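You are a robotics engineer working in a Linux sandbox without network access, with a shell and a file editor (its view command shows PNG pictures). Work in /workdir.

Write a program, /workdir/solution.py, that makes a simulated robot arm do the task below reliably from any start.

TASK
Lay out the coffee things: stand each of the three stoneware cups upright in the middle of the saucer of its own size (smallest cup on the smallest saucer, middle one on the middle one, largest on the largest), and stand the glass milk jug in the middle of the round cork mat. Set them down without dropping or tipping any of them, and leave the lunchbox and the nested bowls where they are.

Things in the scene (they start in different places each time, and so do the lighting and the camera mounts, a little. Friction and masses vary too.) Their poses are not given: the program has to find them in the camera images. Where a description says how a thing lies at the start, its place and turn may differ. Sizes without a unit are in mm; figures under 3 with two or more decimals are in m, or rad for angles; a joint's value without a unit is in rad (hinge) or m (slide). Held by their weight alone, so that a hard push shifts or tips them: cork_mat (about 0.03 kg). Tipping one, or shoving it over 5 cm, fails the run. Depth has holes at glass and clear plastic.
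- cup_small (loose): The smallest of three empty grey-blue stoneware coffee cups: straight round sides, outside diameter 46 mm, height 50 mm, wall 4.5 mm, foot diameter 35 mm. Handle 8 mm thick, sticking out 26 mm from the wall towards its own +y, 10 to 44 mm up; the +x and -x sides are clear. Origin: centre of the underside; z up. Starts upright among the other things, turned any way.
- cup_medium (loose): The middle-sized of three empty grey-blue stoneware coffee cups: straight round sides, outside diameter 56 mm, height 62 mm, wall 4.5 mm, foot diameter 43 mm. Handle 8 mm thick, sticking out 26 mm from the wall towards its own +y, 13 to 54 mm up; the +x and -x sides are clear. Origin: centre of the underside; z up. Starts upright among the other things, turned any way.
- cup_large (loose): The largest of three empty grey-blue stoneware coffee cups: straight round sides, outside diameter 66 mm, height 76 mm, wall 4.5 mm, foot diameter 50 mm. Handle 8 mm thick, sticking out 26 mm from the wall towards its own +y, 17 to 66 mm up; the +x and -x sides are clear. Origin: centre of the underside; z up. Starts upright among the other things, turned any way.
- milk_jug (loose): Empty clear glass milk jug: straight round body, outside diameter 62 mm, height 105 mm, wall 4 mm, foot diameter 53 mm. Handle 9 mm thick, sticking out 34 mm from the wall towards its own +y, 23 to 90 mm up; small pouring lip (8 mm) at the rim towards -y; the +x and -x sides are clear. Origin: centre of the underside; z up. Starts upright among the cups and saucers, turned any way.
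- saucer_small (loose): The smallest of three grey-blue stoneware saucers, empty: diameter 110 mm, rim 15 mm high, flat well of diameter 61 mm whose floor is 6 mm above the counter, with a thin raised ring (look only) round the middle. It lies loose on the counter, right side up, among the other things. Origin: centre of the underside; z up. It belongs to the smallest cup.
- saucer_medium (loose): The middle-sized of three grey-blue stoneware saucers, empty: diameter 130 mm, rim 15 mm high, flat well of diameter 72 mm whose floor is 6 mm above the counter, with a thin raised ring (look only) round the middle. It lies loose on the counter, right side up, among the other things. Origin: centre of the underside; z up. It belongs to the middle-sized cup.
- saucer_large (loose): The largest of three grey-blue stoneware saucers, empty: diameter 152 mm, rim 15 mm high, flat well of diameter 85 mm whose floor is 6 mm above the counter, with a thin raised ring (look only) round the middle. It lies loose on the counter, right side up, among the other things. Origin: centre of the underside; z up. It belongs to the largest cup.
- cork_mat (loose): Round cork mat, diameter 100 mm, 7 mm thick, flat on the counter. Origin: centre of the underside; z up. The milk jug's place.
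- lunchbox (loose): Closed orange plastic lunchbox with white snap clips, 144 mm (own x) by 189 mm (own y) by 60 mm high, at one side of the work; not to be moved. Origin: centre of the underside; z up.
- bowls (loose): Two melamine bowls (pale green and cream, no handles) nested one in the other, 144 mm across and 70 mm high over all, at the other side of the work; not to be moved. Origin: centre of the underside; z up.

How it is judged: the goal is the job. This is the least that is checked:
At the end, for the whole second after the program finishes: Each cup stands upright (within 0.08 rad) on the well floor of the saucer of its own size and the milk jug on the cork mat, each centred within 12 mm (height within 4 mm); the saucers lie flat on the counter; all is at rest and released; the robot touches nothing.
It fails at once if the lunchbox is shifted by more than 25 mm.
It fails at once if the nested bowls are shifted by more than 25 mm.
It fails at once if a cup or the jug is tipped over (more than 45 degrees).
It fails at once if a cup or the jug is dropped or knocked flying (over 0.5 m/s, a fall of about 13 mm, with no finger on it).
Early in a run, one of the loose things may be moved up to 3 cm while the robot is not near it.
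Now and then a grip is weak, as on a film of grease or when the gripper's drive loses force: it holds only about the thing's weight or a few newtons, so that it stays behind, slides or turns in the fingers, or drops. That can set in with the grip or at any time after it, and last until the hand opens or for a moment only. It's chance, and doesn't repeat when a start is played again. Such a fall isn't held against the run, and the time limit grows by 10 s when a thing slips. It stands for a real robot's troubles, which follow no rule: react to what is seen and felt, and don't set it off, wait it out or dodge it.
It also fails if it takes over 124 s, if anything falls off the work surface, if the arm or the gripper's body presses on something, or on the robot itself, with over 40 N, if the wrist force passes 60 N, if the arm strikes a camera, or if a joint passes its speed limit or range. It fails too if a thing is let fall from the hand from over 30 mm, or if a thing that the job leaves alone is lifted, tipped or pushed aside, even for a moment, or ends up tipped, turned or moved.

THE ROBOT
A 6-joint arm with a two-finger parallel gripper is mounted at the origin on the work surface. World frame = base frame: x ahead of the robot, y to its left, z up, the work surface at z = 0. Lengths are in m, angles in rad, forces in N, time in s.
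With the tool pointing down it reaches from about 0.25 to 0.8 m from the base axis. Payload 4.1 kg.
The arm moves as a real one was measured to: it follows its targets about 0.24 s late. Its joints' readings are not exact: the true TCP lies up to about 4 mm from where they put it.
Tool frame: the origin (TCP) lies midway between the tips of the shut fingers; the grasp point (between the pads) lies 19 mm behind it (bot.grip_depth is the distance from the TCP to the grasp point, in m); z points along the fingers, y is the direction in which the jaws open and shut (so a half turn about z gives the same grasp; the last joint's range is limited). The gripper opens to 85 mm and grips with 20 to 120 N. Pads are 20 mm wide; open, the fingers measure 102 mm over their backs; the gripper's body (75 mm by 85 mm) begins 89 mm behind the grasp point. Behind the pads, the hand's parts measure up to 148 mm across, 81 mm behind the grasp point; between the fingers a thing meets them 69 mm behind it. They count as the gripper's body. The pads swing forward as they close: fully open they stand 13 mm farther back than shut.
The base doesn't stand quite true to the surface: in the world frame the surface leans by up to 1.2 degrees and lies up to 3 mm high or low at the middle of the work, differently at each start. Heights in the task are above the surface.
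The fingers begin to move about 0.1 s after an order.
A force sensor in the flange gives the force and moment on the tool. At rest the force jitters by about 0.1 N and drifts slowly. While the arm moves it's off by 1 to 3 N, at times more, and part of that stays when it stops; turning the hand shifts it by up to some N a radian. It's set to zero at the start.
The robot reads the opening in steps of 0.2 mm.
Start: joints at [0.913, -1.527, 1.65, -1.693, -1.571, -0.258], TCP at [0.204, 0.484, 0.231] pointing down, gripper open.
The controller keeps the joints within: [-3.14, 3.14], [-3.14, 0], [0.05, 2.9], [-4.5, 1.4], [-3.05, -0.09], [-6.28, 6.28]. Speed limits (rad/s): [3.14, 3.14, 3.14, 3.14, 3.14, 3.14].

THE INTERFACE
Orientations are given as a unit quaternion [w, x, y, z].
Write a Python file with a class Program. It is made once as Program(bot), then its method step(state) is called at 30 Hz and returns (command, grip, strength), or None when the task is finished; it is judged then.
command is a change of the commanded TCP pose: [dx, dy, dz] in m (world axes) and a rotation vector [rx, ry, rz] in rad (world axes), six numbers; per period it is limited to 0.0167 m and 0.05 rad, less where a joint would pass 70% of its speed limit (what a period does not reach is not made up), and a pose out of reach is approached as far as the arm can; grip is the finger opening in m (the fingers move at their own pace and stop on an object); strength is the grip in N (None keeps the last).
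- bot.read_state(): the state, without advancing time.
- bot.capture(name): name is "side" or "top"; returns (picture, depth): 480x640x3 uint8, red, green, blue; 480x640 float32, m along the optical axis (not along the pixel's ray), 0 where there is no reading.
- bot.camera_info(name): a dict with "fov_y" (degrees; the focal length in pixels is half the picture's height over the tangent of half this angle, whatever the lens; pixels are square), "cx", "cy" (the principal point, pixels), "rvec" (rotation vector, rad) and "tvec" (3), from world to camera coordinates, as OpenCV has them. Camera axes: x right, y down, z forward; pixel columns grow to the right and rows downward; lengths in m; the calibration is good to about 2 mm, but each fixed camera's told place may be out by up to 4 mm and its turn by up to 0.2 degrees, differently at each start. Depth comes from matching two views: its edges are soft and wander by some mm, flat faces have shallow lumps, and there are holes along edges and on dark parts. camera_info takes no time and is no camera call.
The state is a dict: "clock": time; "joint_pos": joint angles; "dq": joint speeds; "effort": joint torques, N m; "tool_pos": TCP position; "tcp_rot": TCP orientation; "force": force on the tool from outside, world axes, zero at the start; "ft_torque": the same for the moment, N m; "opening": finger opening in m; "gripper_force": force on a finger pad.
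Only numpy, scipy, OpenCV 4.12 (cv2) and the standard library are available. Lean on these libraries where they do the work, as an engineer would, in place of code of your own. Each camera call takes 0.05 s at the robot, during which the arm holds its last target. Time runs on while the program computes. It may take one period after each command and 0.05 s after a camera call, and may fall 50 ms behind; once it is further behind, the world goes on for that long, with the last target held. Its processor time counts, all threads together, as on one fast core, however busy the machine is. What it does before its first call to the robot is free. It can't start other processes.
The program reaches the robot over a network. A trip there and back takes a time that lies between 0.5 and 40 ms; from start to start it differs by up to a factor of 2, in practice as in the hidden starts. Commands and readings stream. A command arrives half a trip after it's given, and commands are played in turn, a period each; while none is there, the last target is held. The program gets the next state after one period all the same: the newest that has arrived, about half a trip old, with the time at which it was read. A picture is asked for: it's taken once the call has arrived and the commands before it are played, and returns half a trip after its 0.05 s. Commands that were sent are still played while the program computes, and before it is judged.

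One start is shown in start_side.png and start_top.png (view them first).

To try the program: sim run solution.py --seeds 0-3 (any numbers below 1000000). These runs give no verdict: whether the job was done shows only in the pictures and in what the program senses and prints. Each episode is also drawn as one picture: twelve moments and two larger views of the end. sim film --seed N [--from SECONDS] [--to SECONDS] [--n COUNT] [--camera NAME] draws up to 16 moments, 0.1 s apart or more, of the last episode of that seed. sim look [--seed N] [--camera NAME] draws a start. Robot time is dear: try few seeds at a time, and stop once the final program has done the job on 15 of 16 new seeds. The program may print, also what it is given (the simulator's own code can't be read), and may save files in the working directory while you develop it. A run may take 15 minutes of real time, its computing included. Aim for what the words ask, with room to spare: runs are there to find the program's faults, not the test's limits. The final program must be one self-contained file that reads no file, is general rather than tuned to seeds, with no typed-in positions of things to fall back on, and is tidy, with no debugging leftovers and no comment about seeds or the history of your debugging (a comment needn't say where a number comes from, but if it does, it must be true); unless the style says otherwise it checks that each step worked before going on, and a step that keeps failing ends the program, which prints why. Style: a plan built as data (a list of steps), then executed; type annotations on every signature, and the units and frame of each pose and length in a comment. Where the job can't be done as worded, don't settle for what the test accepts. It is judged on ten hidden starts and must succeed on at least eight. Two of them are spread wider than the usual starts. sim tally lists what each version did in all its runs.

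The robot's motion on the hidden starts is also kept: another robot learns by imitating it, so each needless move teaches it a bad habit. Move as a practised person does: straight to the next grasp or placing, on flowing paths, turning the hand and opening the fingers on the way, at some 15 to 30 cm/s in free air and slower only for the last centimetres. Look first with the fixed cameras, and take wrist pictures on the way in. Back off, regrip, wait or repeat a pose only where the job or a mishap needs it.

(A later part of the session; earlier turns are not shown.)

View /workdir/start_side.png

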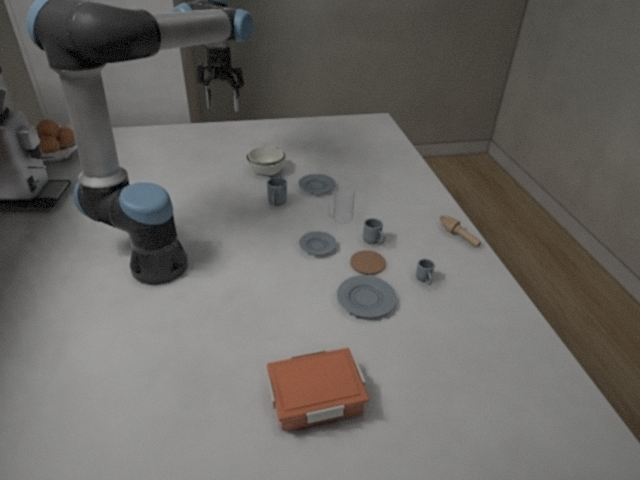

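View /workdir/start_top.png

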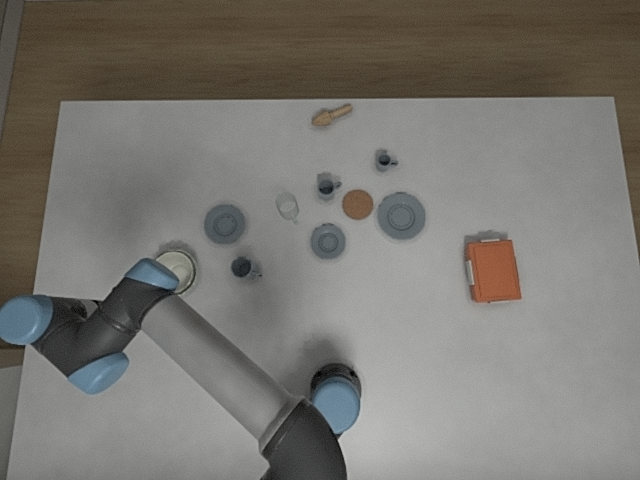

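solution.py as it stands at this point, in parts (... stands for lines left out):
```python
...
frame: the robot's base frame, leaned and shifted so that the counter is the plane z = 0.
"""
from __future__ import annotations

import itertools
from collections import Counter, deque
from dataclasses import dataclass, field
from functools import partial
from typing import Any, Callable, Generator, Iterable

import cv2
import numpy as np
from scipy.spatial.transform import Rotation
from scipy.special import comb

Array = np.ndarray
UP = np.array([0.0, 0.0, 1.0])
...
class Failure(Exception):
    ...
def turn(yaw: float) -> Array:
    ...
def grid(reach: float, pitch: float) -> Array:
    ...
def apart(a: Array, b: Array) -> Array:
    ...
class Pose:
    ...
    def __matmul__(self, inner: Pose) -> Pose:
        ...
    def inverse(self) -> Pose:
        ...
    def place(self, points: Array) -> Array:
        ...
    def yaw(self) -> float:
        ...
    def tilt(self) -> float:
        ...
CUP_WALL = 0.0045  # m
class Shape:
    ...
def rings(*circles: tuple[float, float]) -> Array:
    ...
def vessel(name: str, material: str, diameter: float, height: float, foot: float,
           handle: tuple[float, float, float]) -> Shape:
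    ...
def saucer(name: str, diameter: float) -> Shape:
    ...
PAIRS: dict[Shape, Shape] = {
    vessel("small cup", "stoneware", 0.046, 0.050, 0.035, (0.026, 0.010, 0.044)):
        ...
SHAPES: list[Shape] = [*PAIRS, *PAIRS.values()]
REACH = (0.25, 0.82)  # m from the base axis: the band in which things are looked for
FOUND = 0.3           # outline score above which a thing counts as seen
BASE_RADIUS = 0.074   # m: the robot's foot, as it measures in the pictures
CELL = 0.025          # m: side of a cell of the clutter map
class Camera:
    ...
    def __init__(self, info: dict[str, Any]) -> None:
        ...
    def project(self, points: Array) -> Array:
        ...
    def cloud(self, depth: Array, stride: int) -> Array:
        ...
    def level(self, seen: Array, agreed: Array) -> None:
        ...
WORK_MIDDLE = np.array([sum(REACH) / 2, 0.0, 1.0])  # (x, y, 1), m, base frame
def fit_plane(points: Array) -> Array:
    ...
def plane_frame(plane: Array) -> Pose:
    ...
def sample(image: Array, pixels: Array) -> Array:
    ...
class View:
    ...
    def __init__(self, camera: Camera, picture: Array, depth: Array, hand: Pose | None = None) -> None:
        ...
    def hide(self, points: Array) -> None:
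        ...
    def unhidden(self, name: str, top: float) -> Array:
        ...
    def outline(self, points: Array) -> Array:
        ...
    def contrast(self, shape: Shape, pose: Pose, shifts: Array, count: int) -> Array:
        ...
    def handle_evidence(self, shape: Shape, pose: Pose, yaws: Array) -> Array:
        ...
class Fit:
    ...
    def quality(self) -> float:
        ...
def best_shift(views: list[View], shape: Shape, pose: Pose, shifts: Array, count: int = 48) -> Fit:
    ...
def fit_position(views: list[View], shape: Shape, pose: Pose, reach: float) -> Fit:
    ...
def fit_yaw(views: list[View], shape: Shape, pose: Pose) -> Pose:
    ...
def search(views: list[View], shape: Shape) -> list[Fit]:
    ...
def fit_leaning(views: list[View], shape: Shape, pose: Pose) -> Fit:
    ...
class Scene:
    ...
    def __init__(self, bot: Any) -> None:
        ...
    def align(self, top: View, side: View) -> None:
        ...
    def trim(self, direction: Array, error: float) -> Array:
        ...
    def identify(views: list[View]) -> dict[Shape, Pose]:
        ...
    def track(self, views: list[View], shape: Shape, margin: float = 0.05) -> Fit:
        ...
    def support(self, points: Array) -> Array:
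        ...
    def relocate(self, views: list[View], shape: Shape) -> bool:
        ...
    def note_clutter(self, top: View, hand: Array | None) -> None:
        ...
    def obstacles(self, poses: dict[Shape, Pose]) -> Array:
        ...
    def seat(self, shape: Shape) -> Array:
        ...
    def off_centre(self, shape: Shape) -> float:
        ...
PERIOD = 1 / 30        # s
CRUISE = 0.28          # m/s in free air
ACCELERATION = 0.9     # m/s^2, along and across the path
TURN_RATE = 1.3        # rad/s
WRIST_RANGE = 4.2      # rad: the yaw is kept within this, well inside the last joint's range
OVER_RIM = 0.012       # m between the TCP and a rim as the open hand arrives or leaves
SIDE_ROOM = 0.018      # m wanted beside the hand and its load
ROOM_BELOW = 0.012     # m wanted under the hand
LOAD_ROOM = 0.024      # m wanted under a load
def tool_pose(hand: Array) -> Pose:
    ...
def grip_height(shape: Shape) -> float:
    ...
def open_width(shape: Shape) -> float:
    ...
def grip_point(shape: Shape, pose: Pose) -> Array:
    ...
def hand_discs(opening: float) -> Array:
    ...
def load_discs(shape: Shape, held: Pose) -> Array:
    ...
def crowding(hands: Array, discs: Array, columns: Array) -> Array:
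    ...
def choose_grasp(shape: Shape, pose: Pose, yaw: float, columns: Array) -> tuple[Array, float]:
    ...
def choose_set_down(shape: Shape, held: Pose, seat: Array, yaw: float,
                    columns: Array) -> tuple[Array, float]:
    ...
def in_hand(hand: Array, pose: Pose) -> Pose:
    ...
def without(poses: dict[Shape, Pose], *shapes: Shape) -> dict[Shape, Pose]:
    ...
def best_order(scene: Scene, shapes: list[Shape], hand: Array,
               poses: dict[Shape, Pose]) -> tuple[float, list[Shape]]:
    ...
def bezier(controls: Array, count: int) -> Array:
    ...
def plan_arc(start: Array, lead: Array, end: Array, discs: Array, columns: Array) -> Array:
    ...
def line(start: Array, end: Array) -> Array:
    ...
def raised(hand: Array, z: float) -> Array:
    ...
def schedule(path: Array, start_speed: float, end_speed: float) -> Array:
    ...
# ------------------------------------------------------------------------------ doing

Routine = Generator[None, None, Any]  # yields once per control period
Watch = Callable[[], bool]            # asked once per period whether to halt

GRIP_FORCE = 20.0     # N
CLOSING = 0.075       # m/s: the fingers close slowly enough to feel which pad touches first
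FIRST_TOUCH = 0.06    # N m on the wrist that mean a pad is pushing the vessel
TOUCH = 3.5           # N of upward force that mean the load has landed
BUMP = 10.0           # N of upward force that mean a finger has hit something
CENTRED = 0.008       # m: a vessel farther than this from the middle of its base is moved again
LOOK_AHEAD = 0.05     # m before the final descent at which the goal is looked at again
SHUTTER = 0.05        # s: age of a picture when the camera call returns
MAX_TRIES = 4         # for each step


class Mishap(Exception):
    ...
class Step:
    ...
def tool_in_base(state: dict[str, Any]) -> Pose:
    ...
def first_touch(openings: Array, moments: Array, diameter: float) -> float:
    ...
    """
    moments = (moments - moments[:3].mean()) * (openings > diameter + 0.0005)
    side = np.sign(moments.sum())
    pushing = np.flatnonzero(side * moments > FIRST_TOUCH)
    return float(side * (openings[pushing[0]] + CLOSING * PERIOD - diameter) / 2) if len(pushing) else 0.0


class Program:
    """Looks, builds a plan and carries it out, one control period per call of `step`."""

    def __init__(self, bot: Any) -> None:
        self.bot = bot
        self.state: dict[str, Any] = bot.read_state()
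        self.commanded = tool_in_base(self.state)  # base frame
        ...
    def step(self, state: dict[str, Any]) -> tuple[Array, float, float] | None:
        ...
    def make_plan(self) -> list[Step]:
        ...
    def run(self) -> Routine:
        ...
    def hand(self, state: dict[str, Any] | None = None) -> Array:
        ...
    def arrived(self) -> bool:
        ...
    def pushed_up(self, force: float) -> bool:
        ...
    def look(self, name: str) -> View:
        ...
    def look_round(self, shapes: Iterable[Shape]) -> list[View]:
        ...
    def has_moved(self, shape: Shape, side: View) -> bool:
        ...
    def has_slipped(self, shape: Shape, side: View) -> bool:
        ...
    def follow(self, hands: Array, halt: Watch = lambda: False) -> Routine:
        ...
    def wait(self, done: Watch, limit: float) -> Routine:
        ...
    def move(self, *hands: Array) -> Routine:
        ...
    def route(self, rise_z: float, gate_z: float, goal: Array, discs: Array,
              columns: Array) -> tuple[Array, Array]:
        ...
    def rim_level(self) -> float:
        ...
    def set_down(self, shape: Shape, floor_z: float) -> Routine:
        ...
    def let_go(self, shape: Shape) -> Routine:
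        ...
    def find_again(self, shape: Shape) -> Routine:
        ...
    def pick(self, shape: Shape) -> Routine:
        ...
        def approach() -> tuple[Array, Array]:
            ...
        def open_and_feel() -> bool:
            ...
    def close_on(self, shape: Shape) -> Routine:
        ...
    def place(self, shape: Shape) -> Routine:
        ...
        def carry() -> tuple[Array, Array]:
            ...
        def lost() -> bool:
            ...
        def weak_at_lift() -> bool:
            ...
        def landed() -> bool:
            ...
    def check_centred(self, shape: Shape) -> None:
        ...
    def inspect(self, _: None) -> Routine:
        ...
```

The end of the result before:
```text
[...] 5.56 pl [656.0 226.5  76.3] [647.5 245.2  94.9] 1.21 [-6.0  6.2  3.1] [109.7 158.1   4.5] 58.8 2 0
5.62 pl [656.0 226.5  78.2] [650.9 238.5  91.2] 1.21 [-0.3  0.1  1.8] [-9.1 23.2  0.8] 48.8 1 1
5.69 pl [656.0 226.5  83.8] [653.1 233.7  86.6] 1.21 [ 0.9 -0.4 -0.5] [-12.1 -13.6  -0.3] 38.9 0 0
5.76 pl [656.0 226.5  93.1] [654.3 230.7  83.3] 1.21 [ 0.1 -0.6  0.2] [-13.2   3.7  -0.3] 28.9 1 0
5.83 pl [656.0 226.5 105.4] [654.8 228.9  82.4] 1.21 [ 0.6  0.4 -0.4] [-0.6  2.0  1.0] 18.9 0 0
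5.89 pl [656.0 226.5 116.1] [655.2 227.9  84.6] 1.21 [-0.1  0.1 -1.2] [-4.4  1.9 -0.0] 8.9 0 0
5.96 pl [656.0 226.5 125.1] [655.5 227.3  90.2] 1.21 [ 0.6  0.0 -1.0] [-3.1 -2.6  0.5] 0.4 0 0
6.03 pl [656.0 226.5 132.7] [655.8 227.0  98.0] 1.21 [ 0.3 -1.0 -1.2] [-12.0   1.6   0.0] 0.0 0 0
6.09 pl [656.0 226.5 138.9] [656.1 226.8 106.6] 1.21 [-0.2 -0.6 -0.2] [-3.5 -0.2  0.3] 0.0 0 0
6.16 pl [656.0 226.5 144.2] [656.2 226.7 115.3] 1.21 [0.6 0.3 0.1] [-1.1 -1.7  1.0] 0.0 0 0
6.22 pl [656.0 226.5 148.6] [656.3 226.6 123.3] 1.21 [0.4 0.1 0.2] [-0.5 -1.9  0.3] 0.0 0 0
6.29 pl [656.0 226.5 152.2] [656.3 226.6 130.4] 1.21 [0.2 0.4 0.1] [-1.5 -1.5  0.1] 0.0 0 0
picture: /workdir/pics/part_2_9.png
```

```bash
cd /workdir; cat > dev/gf.py <<'E'
import pickle,sys,numpy as np
for h in sys.argv[1:]:
    S=pickle.load(open(f'data/r_{h}.pkl','rb'))['steps'];run=[]
    for s in S+[dict(phase=('x',),grip=1)]:
        if s['phase'][0]=='place' and s['grip']<s['opening']-.001: run.append(s)
        elif run:
            q=[r for r in run[:-2] if r['hand'][2]>run[0]['hand'][2]+.004 and r['hand'][2]>run[-1]['hand'][2]+.002] or run;f=[r['gripper_force'] for r in q];o=[r['opening']*1e3 for r in q]
            print(h,run[0]['phase'][1],f"t{run[0]['clock']:.1f} F {f[0]:.1f} {min(f):.1f}-{max(f):.1f} open {min(o):.1f}-{max(o):.1f} dz {1e3*(run[-1]['hand'][2]-run[0]['hand'][2]):.1f}");run=[]
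E
python3 dev/gf.py f67e58 6d0133 e0fee9 dc2cca e8663e ae68b5
```

```bash
cd /workdir; sed -n '/# -- motion/,$p' solution.py
```

```text
f67e58 small cup t4.2 F 20.6 20.6-20.6 open 44.8-44.8 dz 5.7
f67e58 medium cup t9.9 F 21.5 21.5-21.5 open 54.8-54.8 dz 6.9
f67e58 large cup t16.4 F 22.9 22.9-22.9 open 65.7-65.7 dz 6.4
f67e58 milk jug t22.6 F 23.2 23.2-23.2 open 59.9-59.9 dz 7.4
6d0133 large cup t4.1 F 22.6 22.6-22.6 open 63.5-63.5 dz 6.6
6d0133 medium cup t9.6 F 21.4 21.4-21.4 open 55.1-55.1 dz 6.7
6d0133 small cup t15.3 F 20.5 20.5-20.5 open 44.2-44.2 dz 6.0
6d0133 milk jug t20.7 F 31.5 31.5-31.5 open 59.7-59.7 dz 8.1
e0fee9 small cup t3.9 F 20.6 20.6-20.6 open 44.8-44.8 dz 6.2
e0fee9 large cup t9.1 F 22.5 22.5-22.5 open 64.6-64.6 dz 6.7
e0fee9 medium cup t14.3 F 21.5 21.5-21.5 open 54.8-54.8 dz 6.1
e0fee9 milk jug t20.1 F 20.3 0.0-28.5 open 5.8-61.0 dz 71.4
e0fee9 milk jug t23.6 F 22.9 22.9-22.9 open 59.9-59.9 dz 6.9
dc2cca large cup t3.8 F 22.9 22.9-22.9 open 65.3-65.3 dz 6.6
dc2cca large cup t7.7 F 22.5 22.5-22.5 open 64.2-64.2 dz 0.4
dc2cca small cup t12.6 F 20.6 20.6-20.7 open 45.3-45.3 dz 7.4
dc2cca milk jug t18.5 F 21.7 21.7-21.7 open 61.3-61.3 dz 7.2
dc2cca medium cup t24.1 F 21.0 21.0-21.0 open 55.1-55.1 dz 6.6
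dc2cca large cup t30.9 F 22.6 22.6-22.6 open 63.5-63.5 dz 0.3
e8663e small cup t5.0 F 20.9 20.9-20.9 open 44.2-44.2 dz 6.5
e8663e milk jug t10.5 F 22.5 22.5-22.5 open 61.5-61.5 dz 7.1
e8663e large cup t16.5 F 22.7 22.7-22.7 open 64.6-64.6 dz 6.9
e8663e medium cup t22.7 F 21.3 21.3-21.3 open 54.4-54.4 dz 7.0
ae68b5 milk jug t4.0 F 22.2 22.2-22.2 open 61.0-61.0 dz 7.6
ae68b5 large cup t10.8 F 22.8 22.8-22.8 open 63.9-63.9 dz 6.1
ae68b5 medium cup t16.5 F 21.4 21.4-21.4 open 54.6-54.6 dz 6.4
ae68b5 small cup t21.7 F 20.6 20.6-20.7 open 45.5-45.5 dz 6.4
```

```text
    # -- motion

    def follow(self, hands: Array, halt: Watch = lambda: False) -> Routine:
        """Command `hands`, one per period; True if halted on the way."""
        for hand in hands:
            self.velocity, self.target = (hand - self.target)[:3] / PERIOD, hand
            yield
            if halt():
                return True
        return False

    def wait(self, done: Watch, limit: float) -> Routine:
        """Hold the target until `done`, for at most `limit` (s); True if that came about."""
        self.velocity, deadline = np.zeros(3), self.state["clock"] + limit
        while not done() and self.state["clock"] < deadline:
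            yield
        return done()

    def move(self, *hands: Array) -> Routine:
        """Go through `hands` on a rounded path and wait for the arm to arrive."""
        yield from self.follow(schedule(bezier(np.array([self.target, *hands]), 80), 0.0, 0.0))
        yield from self.wait(self.arrived, 1.0)

    def route(self, rise_z: float, gate_z: float, goal: Array, discs: Array,
              columns: Array) -> tuple[Array, Array]:
        """Timed hand poses: straight up to `rise_z`, an arc to `gate_z` over `goal`, straight down.

        The heights are the TCP's (m). The poses come in two legs, with the place for a look between.
        """
        start, gate = raised(self.target, rise_z), raised(goal, gate_z)
        lead = 0.02 * UP if rise_z > self.target[2] else 0.1 * self.velocity
        path = np.vstack([line(self.target, start), plan_arc(start, lead, gate, discs, columns), line(gate, goal)])
        hands = schedule(path, float(np.linalg.norm(self.velocity)), 0.0)
        near = np.linalg.norm(hands[:, :3] - gate[:3], axis=1) < LOOK_AHEAD
        split = np.argmax(near & np.logical_or.accumulate(hands[:, 2] >= rise_z)) + 1
        return hands[:split], hands[split:]

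    def rim_level(self) -> float:
        """The TCP height (m) that clears the vessel under the hand, or 0 if there is none."""
        return max([pose.pos[2] + shape.height + OVER_RIM for shape, pose in self.scene.poses.items()
                    if shape in PAIRS and apart(pose.pos, self.target) < shape.radius], default=0.0)

    def set_down(self, shape: Shape, floor_z: float) -> Routine:
        """Feel the way down until the load lands or the TCP is at `floor_z` (m), then let go."""
        landed = partial(self.pushed_up, TOUCH)
        speed = 0.006  # m/s; it grows slowly while nothing is felt
        while not landed() and self.target[2] > floor_z:
            if self.hand()[2] - self.target[2] < 0.003 + 0.3 * speed:
                self.target, speed = self.target - (0, 0, speed * PERIOD, 0), min(speed + 0.0003, 0.015)
            yield
        if landed():
            self.target = raised(self.target, self.hand()[2] + 0.0005)
        else:
            yield from self.wait(self.arrived, 0.5)
        stands = Pose(self.target[:3], turn(self.target[3])) @ self.held
        self.scene.poses[shape] = Pose(np.r_[stands.pos[:2], self.scene.support(stands.pos)], turn(stands.yaw))
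        yield from self.let_go(shape)

    def let_go(self, shape: Shape) -> Routine:
        """Open the fingers round a vessel."""
        self.held, self.grip = None, open_width(shape)
        if not (yield from self.wait(lambda: self.state["opening"] > 2 * shape.radius + 0.005, 2.0)):
            raise Failure(f"the fingers do not open round the {shape.name}")

    def find_again(self, shape: Shape) -> Routine:
        """Lift the hand and find a vessel that has got away, stepping aside if the arm hides it."""
        self.held = None
        yield from self.move(raised(self.target, shape.height + 0.055))
        self.grip = open_width(shape)
        aside = 0.5 if self.target[1] < 0.15 else -0.5  # rad about the base axis
        for swing in (0.0, aside, aside):
            if swing:
                above = raised(self.target, 0.19)
                yield from self.move(above, above, np.r_[turn(swing) @ above[:3], above[3]])
            views = [self.look("top"), self.look("side")]
            if self.scene.relocate(views, shape):
                for other in without(self.scene.poses, shape):
                    self.scene.track(views, other)
                return
        raise Failure(f"the {shape.name} is not to be seen standing anywhere near")

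    # -- the steps

    def pick(self, shape: Shape) -> Routine:
        """Reach round a vessel from above and grip it."""
        scene = self.scene

        def approach() -> tuple[Array, Array]:
            pose, rim = scene.poses[shape], scene.poses[shape].pos[2] + shape.height
            grasp, _ = choose_grasp(shape, pose, self.target[3], scene.obstacles(without(scene.poses, shape)))
            if apart(grasp, self.target) < 0.02 and self.target[2] < rim:  # already round it
                return np.empty((0, 4)), schedule(line(self.target, grasp), 0.0, 0.0)
            return self.route(self.rim_level(), rim + OVER_RIM, grasp,
                              hand_discs(open_width(shape)), scene.obstacles(scene.poses))

        def open_and_feel() -> bool:
            if self.hand()[2] > leaving_z - 0.005:
                self.grip = open_width(shape)
            return self.pushed_up(BUMP)

        leaving_z = self.rim_level()
        first, last = approach()
        bumped = yield from self.follow(first, open_and_feel)
        if len(first) and not bumped and self.has_moved(shape, self.look("side")):
            last = np.vstack(approach())
        if bumped or (yield from self.follow(last, open_and_feel)):
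            self.target = raised(self.target, self.hand()[2] + 0.005)
            yield from self.find_again(shape)
            raise Mishap(f"a finger bumped into something on the way to the {shape.name}")
        self.look_round(without(scene.poses, shape, PAIRS[shape]))  # while the arm catches up
        yield
        for placed in PAIRS.keys() - {shape} - {step.shape for step in self.plan}:
            self.check_centred(placed)
        yield from self.wait(self.arrived, 1.0)
        yield from self.close_on(shape)

    def close_on(self, shape: Shape) -> Routine:
        """Close the fingers, check the grip, and correct the frame by what the pads felt."""
        diameter, axes = 2 * shape.radius, turn(self.target[3])
        openings, moments = [], []
        while len(openings) < 45 and self.state["gripper_force"] < 0.7 * GRIP_FORCE:
            self.grip = self.grip - CLOSING * PERIOD if self.grip > diameter else 0.0
            yield
            openings.append(self.state["opening"])
            moments.append(self.state["ft_torque"] @ axes[:, 0])
            if openings[-1] < diameter - 0.008 or (self.grip == 0 and np.ptp(openings[-6:]) < 0.0005):
                break
        self.grip, width = 0.0, self.state["opening"]
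        if not diameter - 0.006 < width < diameter + 0.004:
            yield from self.let_go(shape)
            yield from self.find_again(shape)
            raise Mishap(f"the fingers closed to {1000 * width:.0f} mm on the {shape.name}")
        pose = self.scene.poses[shape]
        shift = self.scene.trim(axes[:, 1], first_touch(np.array(openings), np.array(moments), diameter))
        self.target = self.target - np.r_[shift, 0.0]  # the frame has moved, the arm stays
        held = in_hand(self.target, pose)
        lean = Rotation.from_rotvec([0.0, np.arcsin(held.rot[0, 2]), 0.0]).as_matrix()
        self.held = Pose(held.pos * (1, 0, 1), lean @ turn(held.yaw))  # the pads have centred it
        if self.state["gripper_force"] < 0.7 * GRIP_FORCE:
            self.scene.poses[shape] = Pose(self.target[:3], axes) @ self.held
            yield from self.let_go(shape)
            yield from self.wait(lambda: self.state["opening"] > self.grip - 0.002, 0.5)
            raise Mishap(f"the grip on the {shape.name} is weak")

    def place(self, shape: Shape) -> Routine:
        """Carry the held vessel to its base, set it down and let go.

        The fingers hide it from the cameras now; the next step checks where it stands.
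        """
        scene, base, origin = self.scene, PAIRS[shape], self.target
        rise_z = scene.poses[shape].pos[2] + shape.height  # the fingertips clear it if it stays behind
        depth = -self.held.pos[2]                          # m from the TCP down to its underside

        def carry() -> tuple[Array, Array]:
            others = without(scene.poses, shape)
            goal, _ = choose_set_down(shape, self.held, scene.seat(shape), self.target[3],
                                      scene.obstacles(without(others, base)))
            discs = np.vstack([hand_discs(2 * shape.radius), load_discs(shape, self.held)])
            return self.route(rise_z * (apart(self.target, origin) < 0.002),
                              goal[2] + base.height - base.seat + LOAD_ROOM,
                              goal + (0, 0, 0.002, 0), discs, scene.obstacles(others))

        def lost() -> bool:
            return self.state["opening"] < 2 * shape.radius - 0.007

        def weak_at_lift() -> bool:
            hand = self.hand()
            return (self.state["gripper_force"] < 0.6 * GRIP_FORCE and hand[2] > origin[2] + 0.001
                    and apart(hand, origin) < 0.01)

        def landed() -> bool:
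            return apart(self.hand(), last[-1]) < 0.008 and self.pushed_up(TOUCH)

        first, last = carry()
        halted = yield from self.follow(first, lambda: lost() or weak_at_lift())
        if not halted:
            side = self.look("side")
            if self.has_slipped(shape, side) | self.has_moved(base, side):
                last = np.vstack(carry())
            yield from self.follow(last, lambda: lost() or landed())
        elif not lost():
            over = raised(origin, self.hand()[2])
            yield from self.follow(schedule(line(self.target, over), CRUISE, 0.0), lost)
            yield from self.wait(lambda: lost() or self.arrived(), 1.0)
            if not lost():
                yield from self.set_down(shape, origin[2] - 0.001)
                raise Mishap(f"the grip on the {shape.name} went weak; it was put back")
        if lost():
            scene.poses[shape] = Pose(self.hand()[:3] * (1, 1, 0))
            yield from self.find_again(shape)
            raise Mishap(f"the {shape.name} slipped out of the fingers")
        yield from self.set_down(shape, base.seat + depth - 0.008)
        self.look_round(without(scene.poses, shape, base))  # while the fingers finish opening

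    def check_centred(self, shape: Shape) -> None:
        """Raise a mishap unless the vessel stands in the middle of its base."""
        if self.scene.off_centre(shape) > CENTRED:
            raise Mishap(f"the {shape.name} stands {1000 * self.scene.off_centre(shape):.0f} mm off centre")

    def inspect(self, _: None) -> Routine:
        """Draw the hand back and check the whole layout."""
        yield from self.move(raised(self.target, self.rim_level() + 0.06))
        views = self.look_round(PAIRS.values())
        for shape in PAIRS:
            fit = self.scene.track(views, shape, margin=0.0)
            if fit.visible > 0.6 and fit.quality < FOUND / 2:
                yield from self.find_again(shape)
            self.check_centred(shape)
```

```bash
cd /workdir; cat dev/ed.py - <<'E' | python3
rep('''class Program:''','''class GripWatch:
    """Reads the pads during a carry; in a sound grip their force and opening do not change."""

    def __init__(self, diameter: float) -> None:
        self.diameter = diameter                          # m
        self.steady: tuple[float, float] | None = None    # force (N) and opening (m) once aloft
        self.shaken = self.weak = self.lost = False

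    def update(self, state: dict[str, Any], aloft: bool) -> None:
        """Take in one period's readings; `aloft` says that the load has left the ground."""
        force, opening = state["gripper_force"], state["opening"]
        self.lost = force < 2.0 and opening < self.diameter - 0.0045
        if aloft and self.steady is None:
            self.steady = force, opening
        if self.steady is not None:
            self.weak = force < 0.7 * GRIP_FORCE
            self.shaken |= self.weak or abs(force - self.steady[0]) > 1.0 or abs(opening - self.steady[1]) > 0.0005


class Program:''')
between("    def set_down(","    def let_go",'''    def set_down(self, shape: Shape, expected_z: float, lost: Watch) -> Routine:
        """Feel the way down until the load lands, about at the TCP height `expected_z` (m), and let go."""
        while not self.pushed_up(TOUCH) and self.target[2] > expected_z - 0.008:
            speed = np.interp(abs(self.target[2] - expected_z + 0.001), (0.002, 0.005), CREEP)
            self.target = self.target - (0, 0, speed * PERIOD, 0)
            yield
            if lost():
                yield from self.recover(shape)
        if self.pushed_up(TOUCH):
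            self.target = raised(self.target, self.hand()[2] + 0.001)
        else:  # a weak grip lets the load slide up the pads unfelt
            yield from self.wait(self.arrived, 0.5)
        stands = Pose(self.target[:3], turn(self.target[3])) @ self.held
        self.scene.poses[shape] = Pose(np.r_[stands.pos[:2], self.scene.support(stands.pos)], turn(stands.yaw))
        yield from self.let_go(shape)

    def recover(self, shape: Shape) -> Routine:
        """Find a vessel that has left the fingers, and report the mishap."""
        self.scene.poses[shape] = Pose(self.hand()[:3] * (1, 1, 0))
        yield from self.find_again(shape)
        raise Mishap(f"the {shape.name} slipped out of the fingers")

''')
rep('''        self.held = None
        yield from self.move(raised(self.target, shape.height + 0.055))
        self.grip = open_width(shape)
''','''        self.held, self.grip = None, open_width(shape)
        self.target = raised(self.target, self.hand()[2] + 0.03)  # checks a descent at once
        yield from self.move(raised(self.target, shape.height + 0.055))
''')
rep("            self.target = raised(self.target, self.hand()[2] + 0.005)\n            yield from self.find_again","            yield from self.find_again")
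rep('''        openings, moments = [], []
''','''        shut = diameter - SQUEEZE
        openings, moments = [], []
''')
rep("if self.grip > diameter else 0.0","if self.grip > diameter else shut")
rep("if openings[-1] < diameter - 0.008 or (self.grip == 0 and np.ptp(openings[-6:]) < 0.0005):","if self.grip == shut and np.ptp(openings[-6:]) < 0.0005:")
rep("self.grip, width = 0.0,","self.grip, width = shut,")
rep("FIRST_TOUCH = ","SQUEEZE = 0.011       # m: the fingers are sent only this far past the wall, so that they cannot\n                      # snap shut on the rim of a vessel that has slipped out\nCREEP = (0.007, 0.015)  # m/s while feeling for the seat: close to it, and farther off\nFIRST_TOUCH = ")
rep("from functools import partial\n","")
between("        depth = -self.held.pos[2] ","        self.look_round(without(scene.poses, shape, base))",'''        grip = GripWatch(2 * shape.radius)

        def goal() -> Array:
            columns = scene.obstacles(without(scene.poses, shape, base))
            return choose_set_down(shape, self.held, scene.seat(shape), self.target[3], columns)[0]

        def carry(end: Array) -> tuple[Array, Array]:
            discs = np.vstack([hand_discs(2 * shape.radius), load_discs(shape, self.held)])
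            return self.route(rise_z * (apart(self.target, origin) < 0.002), end[2] + GATE,
                              end + (0, 0, 0.006, 0), discs, scene.obstacles(without(scene.poses, shape)))

        def lost() -> bool:
            grip.update(self.state, self.hand()[2] > origin[2] + 0.004)
            return grip.lost

        def trouble_at_lift() -> bool:
            return lost() or (grip.weak and apart(self.hand(), origin) < 0.01)

        def trouble_on_descent() -> bool:
            return lost() or self.pushed_up(BUMP) or (grip.shaken and apart(self.target, end) < 0.0005)

        end = goal()
        first, last = carry(end)
        if (yield from self.follow(first, trouble_at_lift)):
            if not lost():
                self.target = raised(origin, self.hand()[2])
                yield from self.wait(lambda: lost() or self.arrived(), 1.0)
            if lost():
                yield from self.recover(shape)
            yield from self.set_down(shape, origin[2], lost)
            raise Mishap(f"the grip on the {shape.name} went weak; it was put back")
        side = self.look("side")
        if self.has_slipped(shape, side) | self.has_moved(base, side):
            end = goal()
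            last = np.vstack(carry(end))
        if (yield from self.follow(last, trouble_on_descent)):
            if not lost():  # the load may hang lower than thought: stop, and feel all the way down
                print(f"{self.state['clock']:.1f} s: the {shape.name} has shifted in the fingers")
                height = self.hand()[2]
                self.target = raised(end, height + 0.008 if self.pushed_up(BUMP) else min(height, end[2] + GATE))
                yield from self.wait(lost, 0.4)
            if lost():
                yield from self.recover(shape)
        yield from self.set_down(shape, base.seat + grip_height(shape), lost)
''')
rep("CENTRED = 0.008 ","GATE = 0.033          # m over its seat from which a load comes straight down\nCENTRED = 0.008 ")
rep("BUMP = 10.0           # N of upward force that mean a finger has hit something","BUMP = 8.0            # N of upward force that mean the hand or its load has hit something")
save()
E
cat solution.py dev/tail.py dev/inject.py > dev/injected.py; sim run dev/injected.py --seeds 8-10
```

```text
seed 8: ran (18.42 s, 1.16 s of it while the program computed)
  peaks (forces smoothed over 0.04 s; joint_speed as a share of its limit): {'wrist_N': 47.81, 'joint_speed': 0.4}
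  printed:
      [3.0] moved small saucer 2v [16.   4.5  0. ]
      felt -1.9 16:1 14:-0 11:1 9:0 6:-0 4:6 1:-47 -1:25
      INJECT 5.2 milk jug 0.06
    5.5 s: the milk jug has shifted in the fingers
      [8.3] moved milk jug 2v [-4.  33.5  0. ]
    8.5 s: the milk jug stands 34 mm off centre
      felt 0.0 12:1 10:1 7:0 5:0 2:0 -0:5 -2:1
      INJECT 11.0 large cup 0.06
    11.2 s: the large cup has shifted in the fingers
    Stopped: the large cup is not to be seen standing anywhere near
    log 366efc
seed 9: ran (22.42 s, 1.24 s of it while the program computed)
  peaks (forces smoothed over 0.04 s; joint_speed as a share of its limit): {'wrist_N': 8.61, 'joint_speed': 0.29}
  printed:
      [3.1] moved medium cup 2v [-13.5  19.5   0. ]
      felt -3.5 12:-0 10:1 7:1 5:-44 2:-0 -0:37
      INJECT 6.1 large cup 0.06
    6.3 s: the large cup has shifted in the fingers
    11.3 s: the large cup slipped out of the fingers
      felt 0.0 19:0 17:1 14:1 12:2 9:-0 7:-1 4:1 2:0 -1:86 -1:41
      INJECT 15.4 medium cup 0.1
    15.7 s: the medium cup has shifted in the fingers
    Stopped: the medium cup is not to be seen standing anywhere near
    log d537fe
seed 10: ran (12.22 s, 0.95 s of it while the program computed)
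  peaks (forces smoothed over 0.04 s; joint_speed as a share of its limit): {'wrist_N': 33.24, 'joint_speed': 0.32}
  printed:
      felt -4.6 19:2 17:0 14:1 12:0 9:1 7:-36 4:-4 2:-19 -1:114
      INJECT 4.9 medium cup 0.06
    5.2 s: the medium cup has shifted in the fingers
    Stopped: the medium cup is not to be seen standing anywhere near
    log 073a2e
seed 8 drawn, picture: /workdir/pics/film_35_8.png
seed 9 drawn, picture: /workdir/pics/film_35_9.png
seed 10 drawn, picture: /workdir/pics/film_35_10.png
3 run
```

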